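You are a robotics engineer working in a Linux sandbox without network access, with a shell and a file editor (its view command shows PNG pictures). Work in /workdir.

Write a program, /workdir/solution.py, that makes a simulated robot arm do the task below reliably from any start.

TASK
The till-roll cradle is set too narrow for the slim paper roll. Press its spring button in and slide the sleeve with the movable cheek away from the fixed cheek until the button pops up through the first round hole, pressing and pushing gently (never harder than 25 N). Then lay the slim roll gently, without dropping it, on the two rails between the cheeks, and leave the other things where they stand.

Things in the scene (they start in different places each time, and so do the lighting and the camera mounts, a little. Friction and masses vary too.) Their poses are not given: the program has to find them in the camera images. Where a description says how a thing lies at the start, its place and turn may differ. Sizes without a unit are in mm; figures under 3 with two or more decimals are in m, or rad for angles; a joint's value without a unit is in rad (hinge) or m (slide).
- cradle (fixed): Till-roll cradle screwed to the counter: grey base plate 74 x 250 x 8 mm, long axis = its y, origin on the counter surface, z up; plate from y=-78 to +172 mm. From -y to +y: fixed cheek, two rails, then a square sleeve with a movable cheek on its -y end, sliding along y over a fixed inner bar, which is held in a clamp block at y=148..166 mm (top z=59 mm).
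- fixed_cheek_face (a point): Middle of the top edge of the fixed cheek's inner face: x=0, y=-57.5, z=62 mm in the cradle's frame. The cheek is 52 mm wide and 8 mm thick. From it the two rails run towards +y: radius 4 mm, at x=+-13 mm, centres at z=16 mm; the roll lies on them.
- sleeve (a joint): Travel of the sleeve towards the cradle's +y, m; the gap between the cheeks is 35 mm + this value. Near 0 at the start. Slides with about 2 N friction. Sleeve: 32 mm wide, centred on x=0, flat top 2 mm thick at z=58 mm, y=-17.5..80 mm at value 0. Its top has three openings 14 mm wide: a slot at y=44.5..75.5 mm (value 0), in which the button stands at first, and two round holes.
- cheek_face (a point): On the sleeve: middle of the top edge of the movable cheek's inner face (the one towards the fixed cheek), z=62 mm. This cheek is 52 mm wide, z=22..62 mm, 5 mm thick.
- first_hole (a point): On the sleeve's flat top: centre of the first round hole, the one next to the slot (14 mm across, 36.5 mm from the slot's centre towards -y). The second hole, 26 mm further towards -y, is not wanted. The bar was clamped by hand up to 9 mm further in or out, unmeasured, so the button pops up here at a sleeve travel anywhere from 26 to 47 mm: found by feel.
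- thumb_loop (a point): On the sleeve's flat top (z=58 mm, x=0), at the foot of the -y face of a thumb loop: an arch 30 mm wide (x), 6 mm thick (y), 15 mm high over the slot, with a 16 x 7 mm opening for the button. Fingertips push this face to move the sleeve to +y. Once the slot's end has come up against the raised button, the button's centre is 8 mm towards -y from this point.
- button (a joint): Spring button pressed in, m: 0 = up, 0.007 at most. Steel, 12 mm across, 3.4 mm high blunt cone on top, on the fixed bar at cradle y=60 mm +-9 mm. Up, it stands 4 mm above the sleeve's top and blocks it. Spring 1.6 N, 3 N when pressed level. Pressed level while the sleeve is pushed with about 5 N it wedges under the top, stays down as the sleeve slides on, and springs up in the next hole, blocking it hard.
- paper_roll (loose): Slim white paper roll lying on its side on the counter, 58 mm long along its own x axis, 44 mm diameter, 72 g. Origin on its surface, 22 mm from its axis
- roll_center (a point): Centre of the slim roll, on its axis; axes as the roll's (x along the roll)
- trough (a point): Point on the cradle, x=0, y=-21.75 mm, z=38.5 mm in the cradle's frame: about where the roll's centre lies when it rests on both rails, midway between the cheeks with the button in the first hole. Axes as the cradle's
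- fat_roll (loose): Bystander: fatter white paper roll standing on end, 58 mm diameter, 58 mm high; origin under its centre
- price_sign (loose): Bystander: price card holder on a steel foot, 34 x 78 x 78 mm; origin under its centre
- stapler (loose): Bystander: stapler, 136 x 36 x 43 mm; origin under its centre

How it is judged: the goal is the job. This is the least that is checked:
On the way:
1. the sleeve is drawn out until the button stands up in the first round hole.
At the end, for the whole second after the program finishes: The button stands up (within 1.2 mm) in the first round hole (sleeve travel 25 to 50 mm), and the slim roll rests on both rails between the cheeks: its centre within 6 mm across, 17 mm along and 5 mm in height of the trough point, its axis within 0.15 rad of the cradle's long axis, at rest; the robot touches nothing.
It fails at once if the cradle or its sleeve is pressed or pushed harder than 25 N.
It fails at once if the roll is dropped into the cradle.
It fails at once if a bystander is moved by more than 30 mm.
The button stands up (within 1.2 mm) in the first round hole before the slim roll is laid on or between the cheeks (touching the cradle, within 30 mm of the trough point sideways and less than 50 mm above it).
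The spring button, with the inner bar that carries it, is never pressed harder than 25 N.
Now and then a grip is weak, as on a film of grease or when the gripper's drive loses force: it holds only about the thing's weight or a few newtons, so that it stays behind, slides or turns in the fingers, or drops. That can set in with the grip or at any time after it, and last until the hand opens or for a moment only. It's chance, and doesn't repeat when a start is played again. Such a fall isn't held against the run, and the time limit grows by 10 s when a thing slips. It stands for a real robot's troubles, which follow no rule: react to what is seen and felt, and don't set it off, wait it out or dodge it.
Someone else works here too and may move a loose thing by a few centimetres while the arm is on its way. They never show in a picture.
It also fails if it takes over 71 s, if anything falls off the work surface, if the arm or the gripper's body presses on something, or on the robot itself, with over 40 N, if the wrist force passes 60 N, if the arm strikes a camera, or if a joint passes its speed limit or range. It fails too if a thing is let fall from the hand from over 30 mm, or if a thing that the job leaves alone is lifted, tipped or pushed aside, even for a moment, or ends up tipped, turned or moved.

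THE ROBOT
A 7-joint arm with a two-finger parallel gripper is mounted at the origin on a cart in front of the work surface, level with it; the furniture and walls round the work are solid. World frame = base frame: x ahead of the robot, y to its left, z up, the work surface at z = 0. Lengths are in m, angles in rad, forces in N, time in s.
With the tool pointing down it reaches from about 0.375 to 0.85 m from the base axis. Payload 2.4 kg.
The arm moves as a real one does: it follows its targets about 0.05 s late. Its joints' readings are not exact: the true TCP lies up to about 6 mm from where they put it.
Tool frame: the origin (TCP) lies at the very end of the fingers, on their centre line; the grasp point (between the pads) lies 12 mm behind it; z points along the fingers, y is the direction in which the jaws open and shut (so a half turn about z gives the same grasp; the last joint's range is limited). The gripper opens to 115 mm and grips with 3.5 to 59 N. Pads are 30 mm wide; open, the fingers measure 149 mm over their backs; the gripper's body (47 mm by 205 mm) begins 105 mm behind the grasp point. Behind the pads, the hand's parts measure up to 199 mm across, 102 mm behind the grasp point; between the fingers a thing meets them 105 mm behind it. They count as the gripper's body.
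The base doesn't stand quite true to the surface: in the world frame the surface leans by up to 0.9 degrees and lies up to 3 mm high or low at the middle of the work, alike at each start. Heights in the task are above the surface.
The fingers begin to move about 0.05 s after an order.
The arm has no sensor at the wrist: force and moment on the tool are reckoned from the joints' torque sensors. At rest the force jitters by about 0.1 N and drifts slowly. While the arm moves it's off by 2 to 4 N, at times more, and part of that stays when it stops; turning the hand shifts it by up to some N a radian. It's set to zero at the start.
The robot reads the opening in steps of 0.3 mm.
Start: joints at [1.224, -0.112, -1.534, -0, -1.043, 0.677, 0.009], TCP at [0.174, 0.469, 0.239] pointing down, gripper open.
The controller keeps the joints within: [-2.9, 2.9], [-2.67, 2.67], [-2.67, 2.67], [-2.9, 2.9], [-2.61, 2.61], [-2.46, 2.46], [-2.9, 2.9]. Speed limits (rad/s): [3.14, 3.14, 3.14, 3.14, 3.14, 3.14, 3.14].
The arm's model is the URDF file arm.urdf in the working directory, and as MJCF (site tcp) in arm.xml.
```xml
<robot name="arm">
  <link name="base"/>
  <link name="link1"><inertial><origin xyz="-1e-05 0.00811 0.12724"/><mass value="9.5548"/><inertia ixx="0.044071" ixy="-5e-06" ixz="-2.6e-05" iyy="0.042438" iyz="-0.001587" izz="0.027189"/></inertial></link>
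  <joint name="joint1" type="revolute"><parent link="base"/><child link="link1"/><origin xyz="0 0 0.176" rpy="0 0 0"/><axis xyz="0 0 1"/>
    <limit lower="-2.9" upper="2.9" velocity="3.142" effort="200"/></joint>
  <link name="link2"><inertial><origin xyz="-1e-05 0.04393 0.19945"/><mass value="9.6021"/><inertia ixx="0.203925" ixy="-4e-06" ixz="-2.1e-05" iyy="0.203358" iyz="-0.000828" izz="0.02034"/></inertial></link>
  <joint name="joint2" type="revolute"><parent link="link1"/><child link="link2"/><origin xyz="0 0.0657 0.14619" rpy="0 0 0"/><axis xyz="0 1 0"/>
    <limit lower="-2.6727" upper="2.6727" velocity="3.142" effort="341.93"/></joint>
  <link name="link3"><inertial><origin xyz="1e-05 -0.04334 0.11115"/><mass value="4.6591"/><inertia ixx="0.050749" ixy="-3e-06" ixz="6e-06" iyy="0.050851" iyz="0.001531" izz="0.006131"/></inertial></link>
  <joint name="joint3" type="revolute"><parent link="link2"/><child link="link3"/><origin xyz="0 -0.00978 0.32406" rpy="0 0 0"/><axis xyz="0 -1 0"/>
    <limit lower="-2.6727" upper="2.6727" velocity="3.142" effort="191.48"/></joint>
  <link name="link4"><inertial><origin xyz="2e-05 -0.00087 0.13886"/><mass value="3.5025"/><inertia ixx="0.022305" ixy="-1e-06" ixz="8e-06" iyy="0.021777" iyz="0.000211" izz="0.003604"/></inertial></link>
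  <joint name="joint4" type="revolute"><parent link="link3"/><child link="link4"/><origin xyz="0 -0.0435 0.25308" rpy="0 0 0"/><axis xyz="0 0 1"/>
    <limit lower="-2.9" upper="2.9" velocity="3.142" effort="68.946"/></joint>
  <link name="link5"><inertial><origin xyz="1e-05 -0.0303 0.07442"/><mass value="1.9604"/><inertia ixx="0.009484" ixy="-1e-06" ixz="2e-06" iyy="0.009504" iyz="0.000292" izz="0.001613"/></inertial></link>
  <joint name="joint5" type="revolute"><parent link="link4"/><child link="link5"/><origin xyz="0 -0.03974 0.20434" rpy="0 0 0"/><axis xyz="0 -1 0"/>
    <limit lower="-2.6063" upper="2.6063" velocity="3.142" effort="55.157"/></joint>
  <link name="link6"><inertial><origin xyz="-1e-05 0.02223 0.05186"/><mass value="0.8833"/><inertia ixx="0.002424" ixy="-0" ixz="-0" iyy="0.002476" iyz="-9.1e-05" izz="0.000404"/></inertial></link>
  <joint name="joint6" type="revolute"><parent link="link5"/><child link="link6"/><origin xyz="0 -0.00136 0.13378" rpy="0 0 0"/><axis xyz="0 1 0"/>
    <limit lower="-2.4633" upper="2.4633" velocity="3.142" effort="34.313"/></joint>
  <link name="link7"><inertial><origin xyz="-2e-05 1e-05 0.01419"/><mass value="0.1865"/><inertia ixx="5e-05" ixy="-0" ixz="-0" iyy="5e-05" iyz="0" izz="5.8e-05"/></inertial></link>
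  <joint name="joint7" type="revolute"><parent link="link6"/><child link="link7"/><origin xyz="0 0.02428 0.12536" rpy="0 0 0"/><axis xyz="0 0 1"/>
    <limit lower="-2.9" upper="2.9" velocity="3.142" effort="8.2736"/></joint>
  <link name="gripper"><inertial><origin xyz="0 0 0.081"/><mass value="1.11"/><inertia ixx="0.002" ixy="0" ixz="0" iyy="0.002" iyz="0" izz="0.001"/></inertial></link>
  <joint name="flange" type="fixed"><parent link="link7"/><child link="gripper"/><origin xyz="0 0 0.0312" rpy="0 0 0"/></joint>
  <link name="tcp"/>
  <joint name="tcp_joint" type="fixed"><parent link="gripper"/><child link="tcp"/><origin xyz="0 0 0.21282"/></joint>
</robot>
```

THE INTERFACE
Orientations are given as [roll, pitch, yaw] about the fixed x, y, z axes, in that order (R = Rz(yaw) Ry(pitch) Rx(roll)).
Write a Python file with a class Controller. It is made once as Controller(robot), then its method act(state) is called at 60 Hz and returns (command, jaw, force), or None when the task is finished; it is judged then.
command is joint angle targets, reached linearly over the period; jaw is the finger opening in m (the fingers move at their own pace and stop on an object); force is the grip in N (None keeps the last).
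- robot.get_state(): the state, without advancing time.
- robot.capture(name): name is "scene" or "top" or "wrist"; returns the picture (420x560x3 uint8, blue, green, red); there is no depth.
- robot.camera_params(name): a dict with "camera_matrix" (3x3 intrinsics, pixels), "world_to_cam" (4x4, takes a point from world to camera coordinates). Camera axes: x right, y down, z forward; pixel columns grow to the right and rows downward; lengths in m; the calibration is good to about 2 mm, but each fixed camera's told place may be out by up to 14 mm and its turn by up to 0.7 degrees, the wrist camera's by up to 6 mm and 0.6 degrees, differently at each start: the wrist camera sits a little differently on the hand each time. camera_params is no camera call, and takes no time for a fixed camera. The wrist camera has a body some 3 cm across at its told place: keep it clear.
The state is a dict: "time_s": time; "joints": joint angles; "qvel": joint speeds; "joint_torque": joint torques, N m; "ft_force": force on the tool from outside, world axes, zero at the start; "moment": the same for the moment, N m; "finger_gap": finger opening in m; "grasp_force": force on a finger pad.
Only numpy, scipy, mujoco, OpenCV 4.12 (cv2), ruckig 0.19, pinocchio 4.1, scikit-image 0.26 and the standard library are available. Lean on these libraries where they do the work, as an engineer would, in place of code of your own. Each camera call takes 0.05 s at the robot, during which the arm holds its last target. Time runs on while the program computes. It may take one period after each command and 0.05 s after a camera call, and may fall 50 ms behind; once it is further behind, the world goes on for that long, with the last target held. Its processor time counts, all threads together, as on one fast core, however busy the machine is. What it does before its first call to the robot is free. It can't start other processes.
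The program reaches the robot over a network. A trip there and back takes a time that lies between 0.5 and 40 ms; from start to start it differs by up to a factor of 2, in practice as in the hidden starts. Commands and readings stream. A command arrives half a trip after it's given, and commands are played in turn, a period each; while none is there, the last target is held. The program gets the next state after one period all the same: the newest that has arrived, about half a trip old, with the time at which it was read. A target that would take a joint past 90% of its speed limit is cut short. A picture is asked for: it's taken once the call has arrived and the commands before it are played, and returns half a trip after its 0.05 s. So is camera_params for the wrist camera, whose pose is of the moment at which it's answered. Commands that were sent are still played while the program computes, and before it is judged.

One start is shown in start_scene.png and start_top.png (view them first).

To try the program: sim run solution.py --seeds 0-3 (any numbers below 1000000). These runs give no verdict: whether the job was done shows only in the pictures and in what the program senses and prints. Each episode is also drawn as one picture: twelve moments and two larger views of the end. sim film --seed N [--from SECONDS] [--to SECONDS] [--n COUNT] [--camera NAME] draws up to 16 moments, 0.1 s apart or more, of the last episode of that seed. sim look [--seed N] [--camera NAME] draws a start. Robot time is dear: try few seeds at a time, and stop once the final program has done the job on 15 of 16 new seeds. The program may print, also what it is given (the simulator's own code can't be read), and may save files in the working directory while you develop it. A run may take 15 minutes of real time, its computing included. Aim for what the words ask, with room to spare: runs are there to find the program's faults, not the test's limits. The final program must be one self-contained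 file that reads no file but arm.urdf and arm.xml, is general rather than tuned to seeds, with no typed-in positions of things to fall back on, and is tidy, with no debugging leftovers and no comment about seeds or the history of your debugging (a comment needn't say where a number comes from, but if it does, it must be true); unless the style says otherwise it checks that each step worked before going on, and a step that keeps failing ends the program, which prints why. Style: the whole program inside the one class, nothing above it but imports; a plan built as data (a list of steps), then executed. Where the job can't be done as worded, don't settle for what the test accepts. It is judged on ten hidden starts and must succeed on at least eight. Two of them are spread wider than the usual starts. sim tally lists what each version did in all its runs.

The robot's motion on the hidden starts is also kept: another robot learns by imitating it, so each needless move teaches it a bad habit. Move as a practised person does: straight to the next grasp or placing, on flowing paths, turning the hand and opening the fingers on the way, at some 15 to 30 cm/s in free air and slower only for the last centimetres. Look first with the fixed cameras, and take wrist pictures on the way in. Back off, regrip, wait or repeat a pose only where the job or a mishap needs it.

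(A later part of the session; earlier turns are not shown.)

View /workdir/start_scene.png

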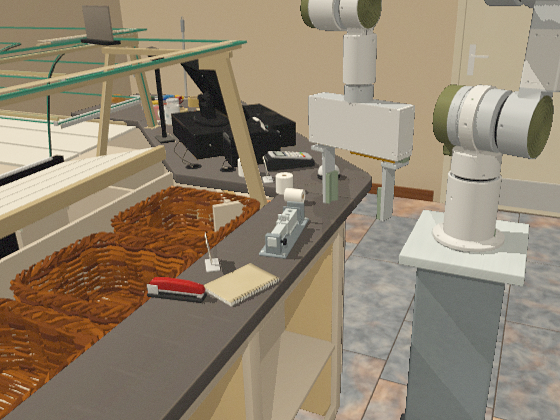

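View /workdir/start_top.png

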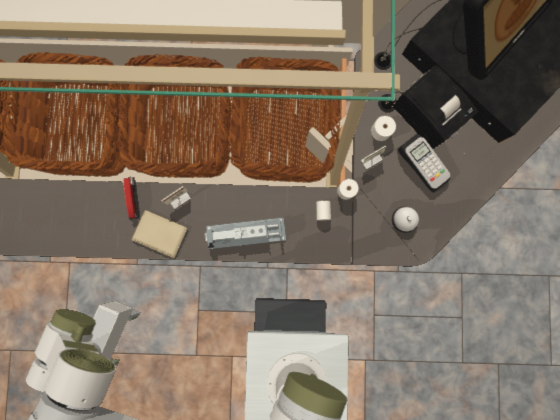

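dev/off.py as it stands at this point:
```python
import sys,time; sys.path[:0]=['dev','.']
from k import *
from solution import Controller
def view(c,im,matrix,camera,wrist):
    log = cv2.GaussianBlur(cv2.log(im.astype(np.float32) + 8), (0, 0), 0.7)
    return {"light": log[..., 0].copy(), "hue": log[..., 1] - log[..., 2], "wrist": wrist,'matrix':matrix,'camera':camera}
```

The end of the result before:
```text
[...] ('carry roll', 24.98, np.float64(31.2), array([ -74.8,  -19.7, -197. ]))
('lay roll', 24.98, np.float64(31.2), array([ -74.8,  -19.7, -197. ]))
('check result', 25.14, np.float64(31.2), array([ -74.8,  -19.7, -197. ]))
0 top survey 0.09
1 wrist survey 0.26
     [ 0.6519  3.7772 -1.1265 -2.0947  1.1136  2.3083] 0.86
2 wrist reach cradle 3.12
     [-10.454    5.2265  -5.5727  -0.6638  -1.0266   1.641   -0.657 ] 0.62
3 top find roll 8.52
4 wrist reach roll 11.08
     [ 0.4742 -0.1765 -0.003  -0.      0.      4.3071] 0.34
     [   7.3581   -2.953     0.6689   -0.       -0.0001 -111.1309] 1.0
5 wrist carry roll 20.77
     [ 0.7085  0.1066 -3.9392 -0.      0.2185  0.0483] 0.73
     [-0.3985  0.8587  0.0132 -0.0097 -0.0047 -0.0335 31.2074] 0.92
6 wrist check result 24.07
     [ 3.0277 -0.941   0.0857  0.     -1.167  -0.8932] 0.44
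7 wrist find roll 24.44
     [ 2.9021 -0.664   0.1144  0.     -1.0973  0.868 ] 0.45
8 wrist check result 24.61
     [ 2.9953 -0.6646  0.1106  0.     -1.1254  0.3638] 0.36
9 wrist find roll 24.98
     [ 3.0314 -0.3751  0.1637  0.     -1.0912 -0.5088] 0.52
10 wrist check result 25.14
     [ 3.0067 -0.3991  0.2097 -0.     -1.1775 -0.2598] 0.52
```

```bash
cd /workdir; sim film --seed 21 --from 12 --to 17.3 --n 12
```

View /workdir/pics/film_7_21.png

View /workdir/a-1.png

View /workdir/b-1.png

View /workdir/b-2.png

```text
picture: /workdir/pics/part_0_21.png
```

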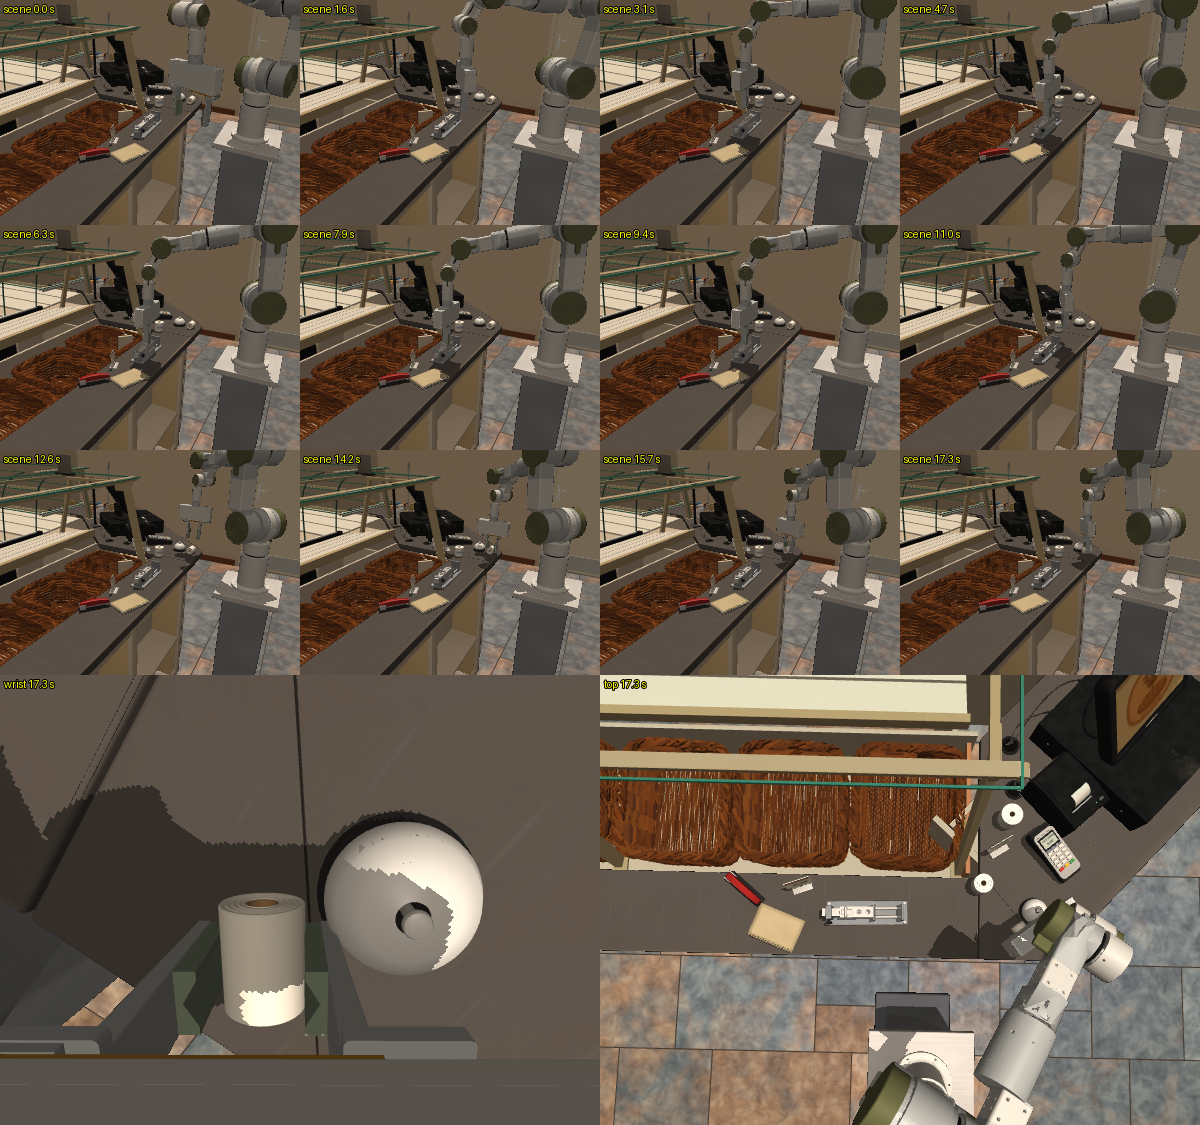

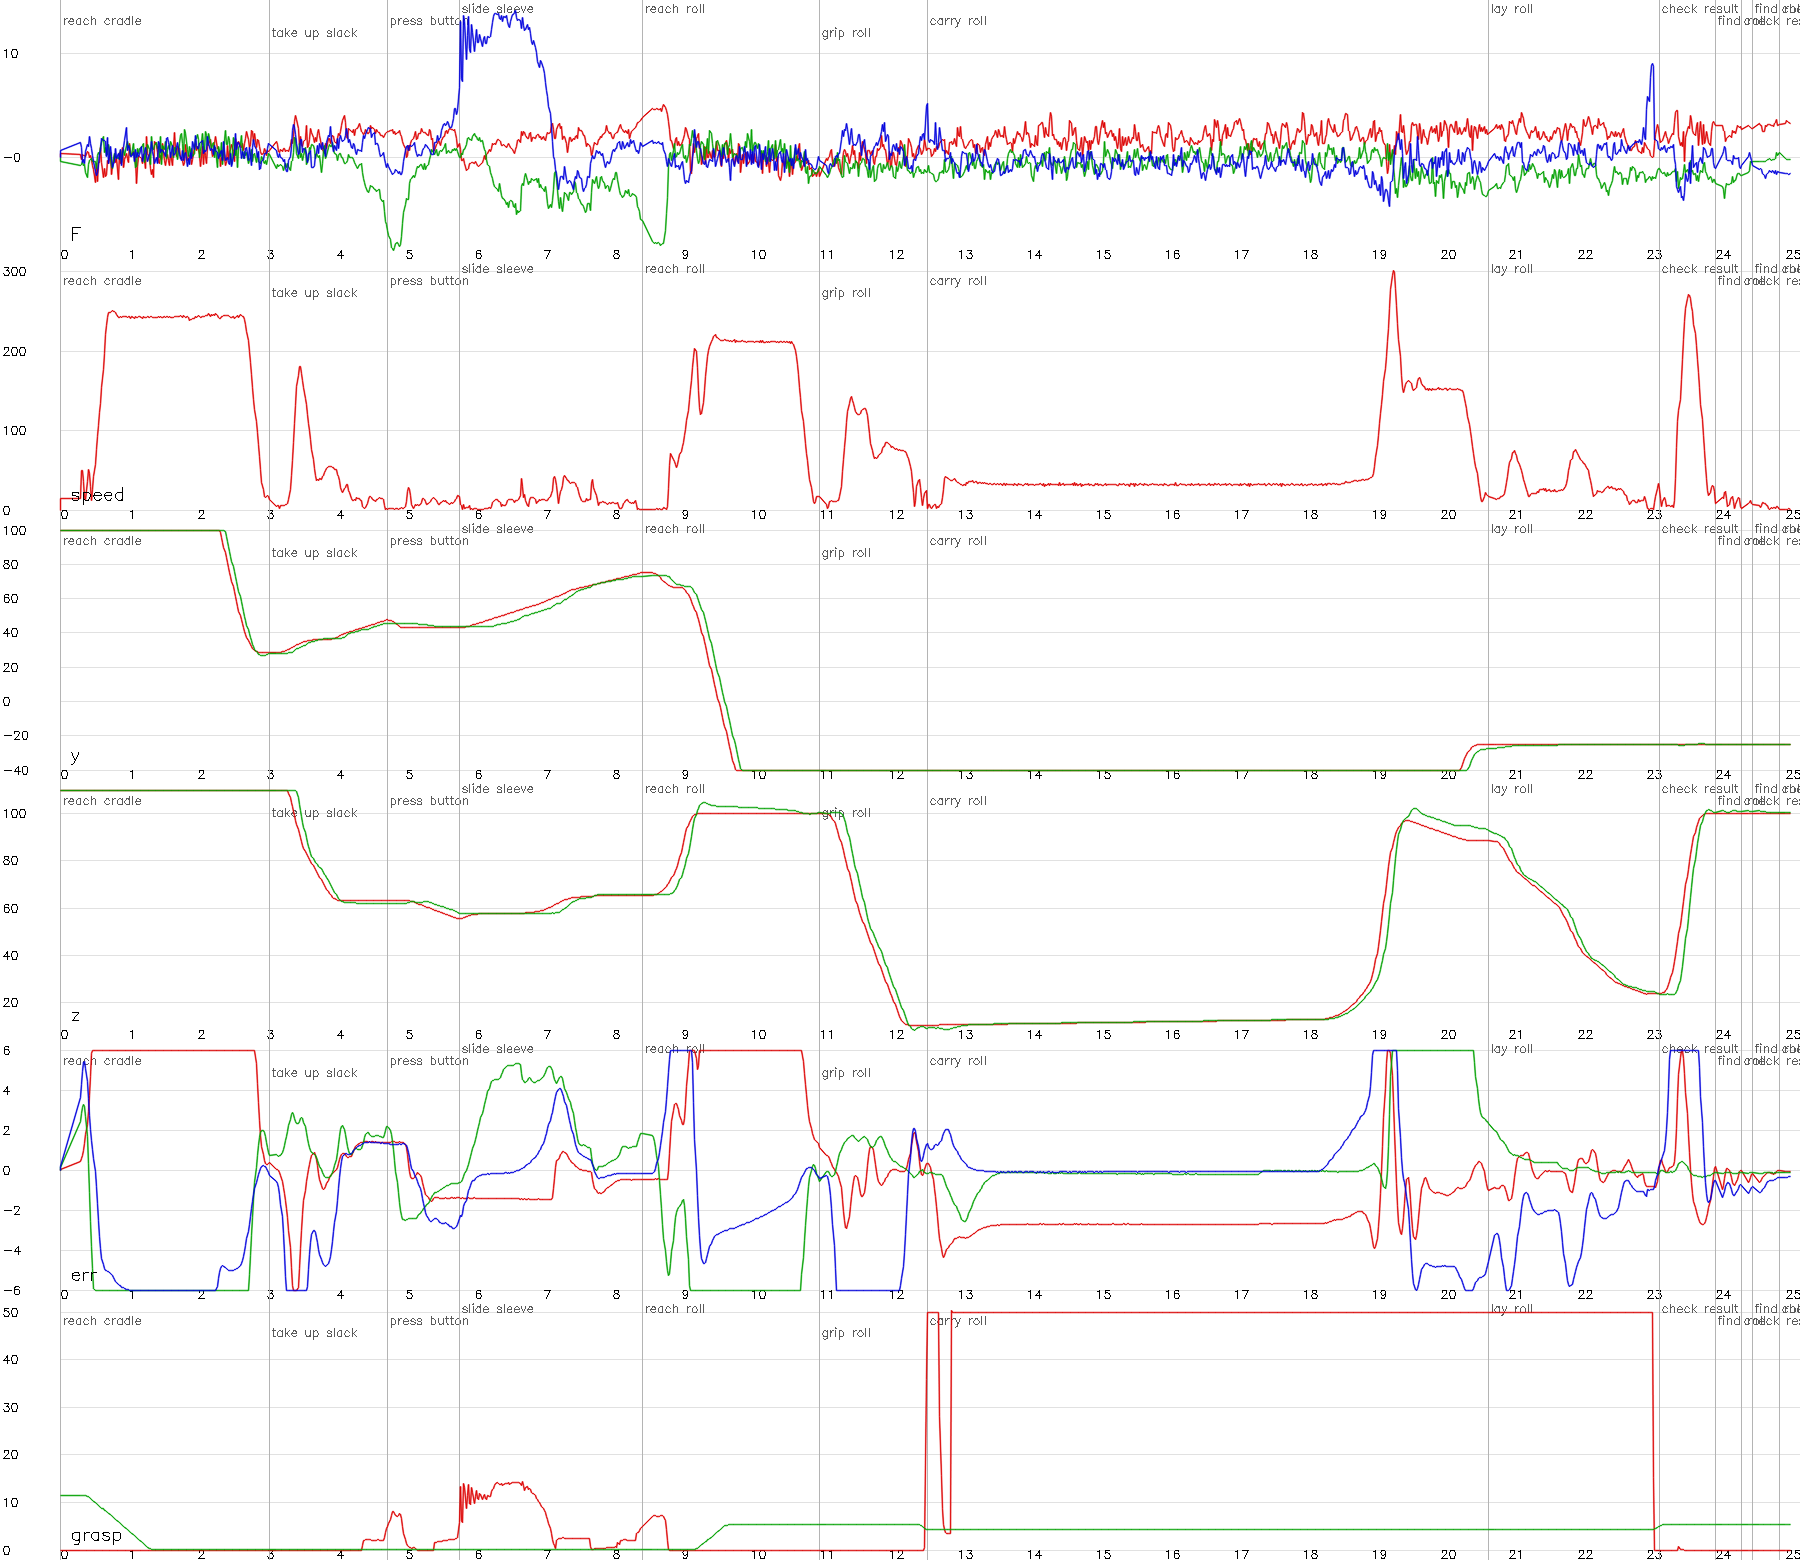

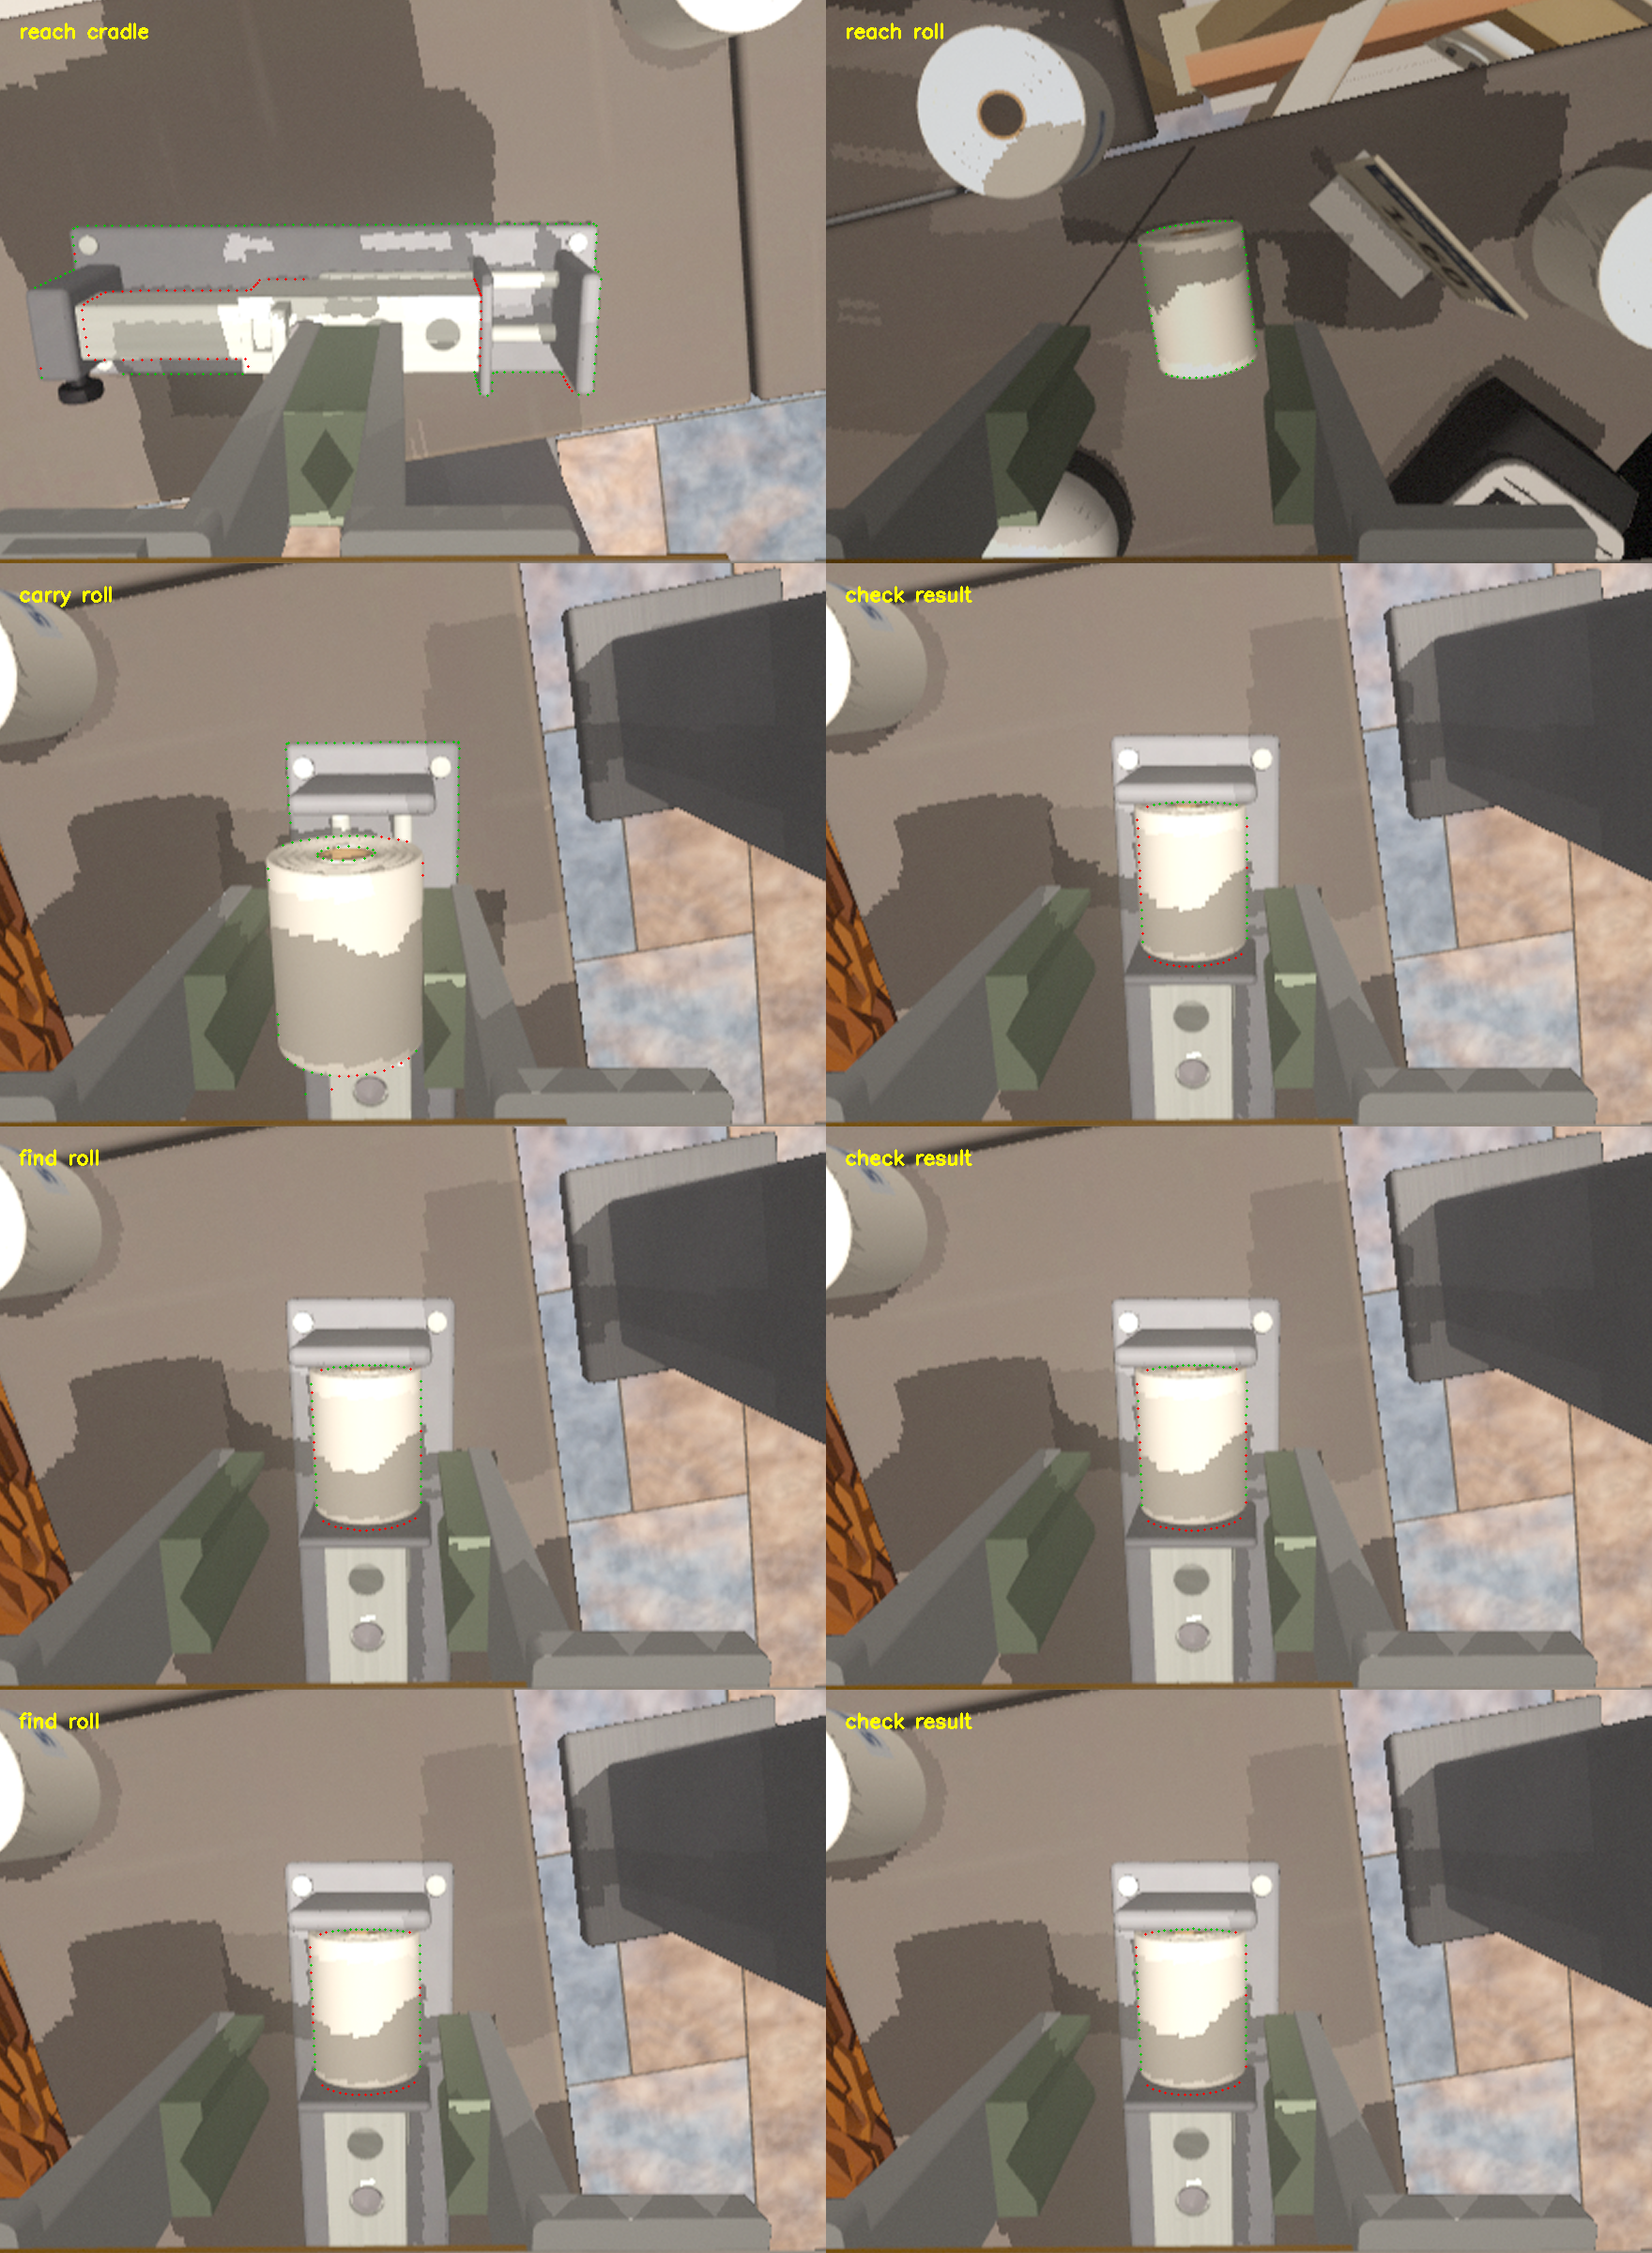

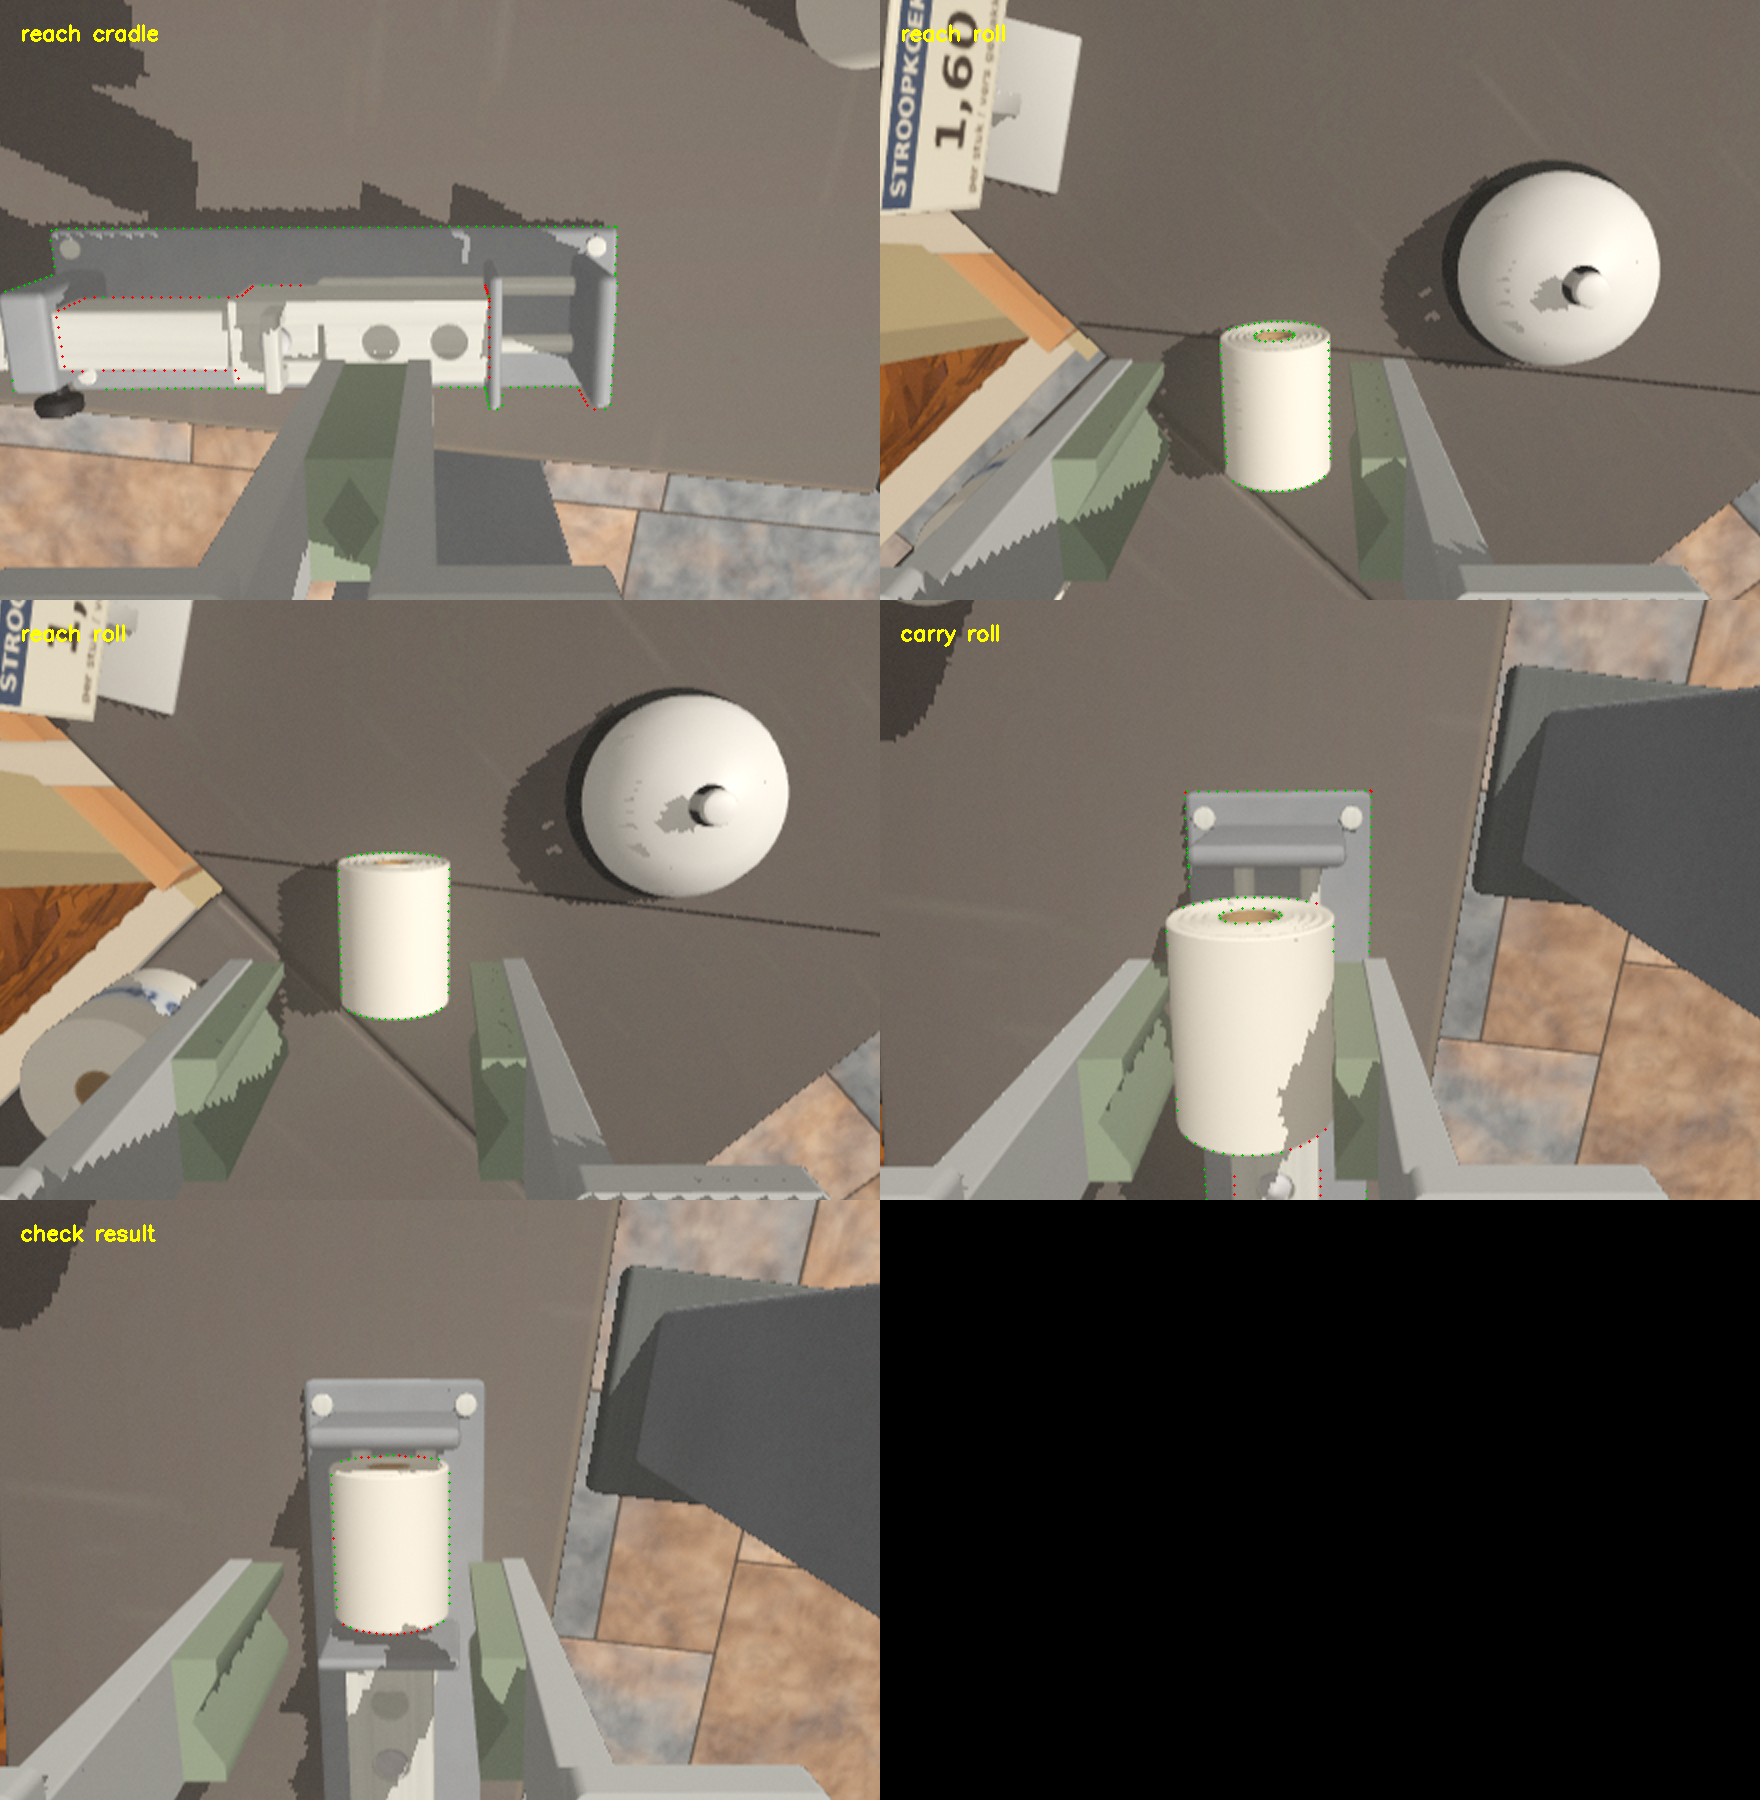

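```bash
cd /workdir; cat > dev/t8.py <<'E'
from off import *
L,P=pickle.load(open('data/p1.pkl','rb')); top=P[0]
Kt,ct=top['cp']['camera_matrix'],top['cp']['world_to_cam']
c=Controller(None); rows=[]
for i in range(48):
    im=cv2.imread(f'looks/top_{i}.png'); v=view(c,im,Kt,ct,False); C=c.cradle=c.spot_cradle(v); R=c.spot_roll(v,*c.WORK_AREA)
    lg=np.log(im.astype(np.float32)+8)
    def col(T,pts):
        s=c.sample(lg,c.project(Kt,ct@T,np.array(pts)[None]))[0]; return np.median(s[:,1]-s[:,2]),np.median(s[:,0]-s[:,2])
    ys=np.linspace(-.03,.13,20)
    rows.append([col(C,[(x,y,0) for x in(-.048,.048) for y in ys]),col(C,[(x,y,.008) for x in(-.029,.029) for y in ys]),col(C,[(0,y,.054) for y in np.linspace(.09,.14,20)]),col(R,[(x,y,.018) for x in np.linspace(-.02,.02,9) for y in (-.012,0,.012)])])
r=np.array(rows)
for n,(a,b) in dict(paint_counter=(1,0),paint_steel=(1,2),paint_roll=(1,3),roll_counter=(3,0)).items():
    d=r[:,a]-r[:,b]
    for nm,x in (('G/R',d[:,0]),('B/R',d[:,1]),('mean',d.mean(1))): print(n,nm,np.percentile(x,[0,5,50,100]))
E
python3 dev/t8.py
```

```text
paint_counter G/R [0.063  0.0678 0.0888 0.1221]
paint_counter B/R [0.1196 0.1256 0.142  0.1802]
paint_counter mean [0.0988 0.0993 0.1161 0.1502]
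paint_steel G/R [-0.0595 -0.0317  0.0087  0.0522]
paint_steel B/R [-0.1595 -0.096  -0.0026  0.0651]
paint_steel mean [-0.1095 -0.0657  0.0078  0.0586]
paint_roll G/R [-0.0588 -0.0266  0.0217  0.0654]
paint_roll B/R [-0.0545 -0.0231  0.0548  0.0996]
paint_roll mean [-0.0567 -0.0223  0.0395  0.0825]
roll_counter G/R [0.0378 0.0422 0.0631 0.1448]
roll_counter B/R [0.0469 0.0524 0.0833 0.2037]
roll_counter mean [0.0444 0.0478 0.0739 0.1742]
```

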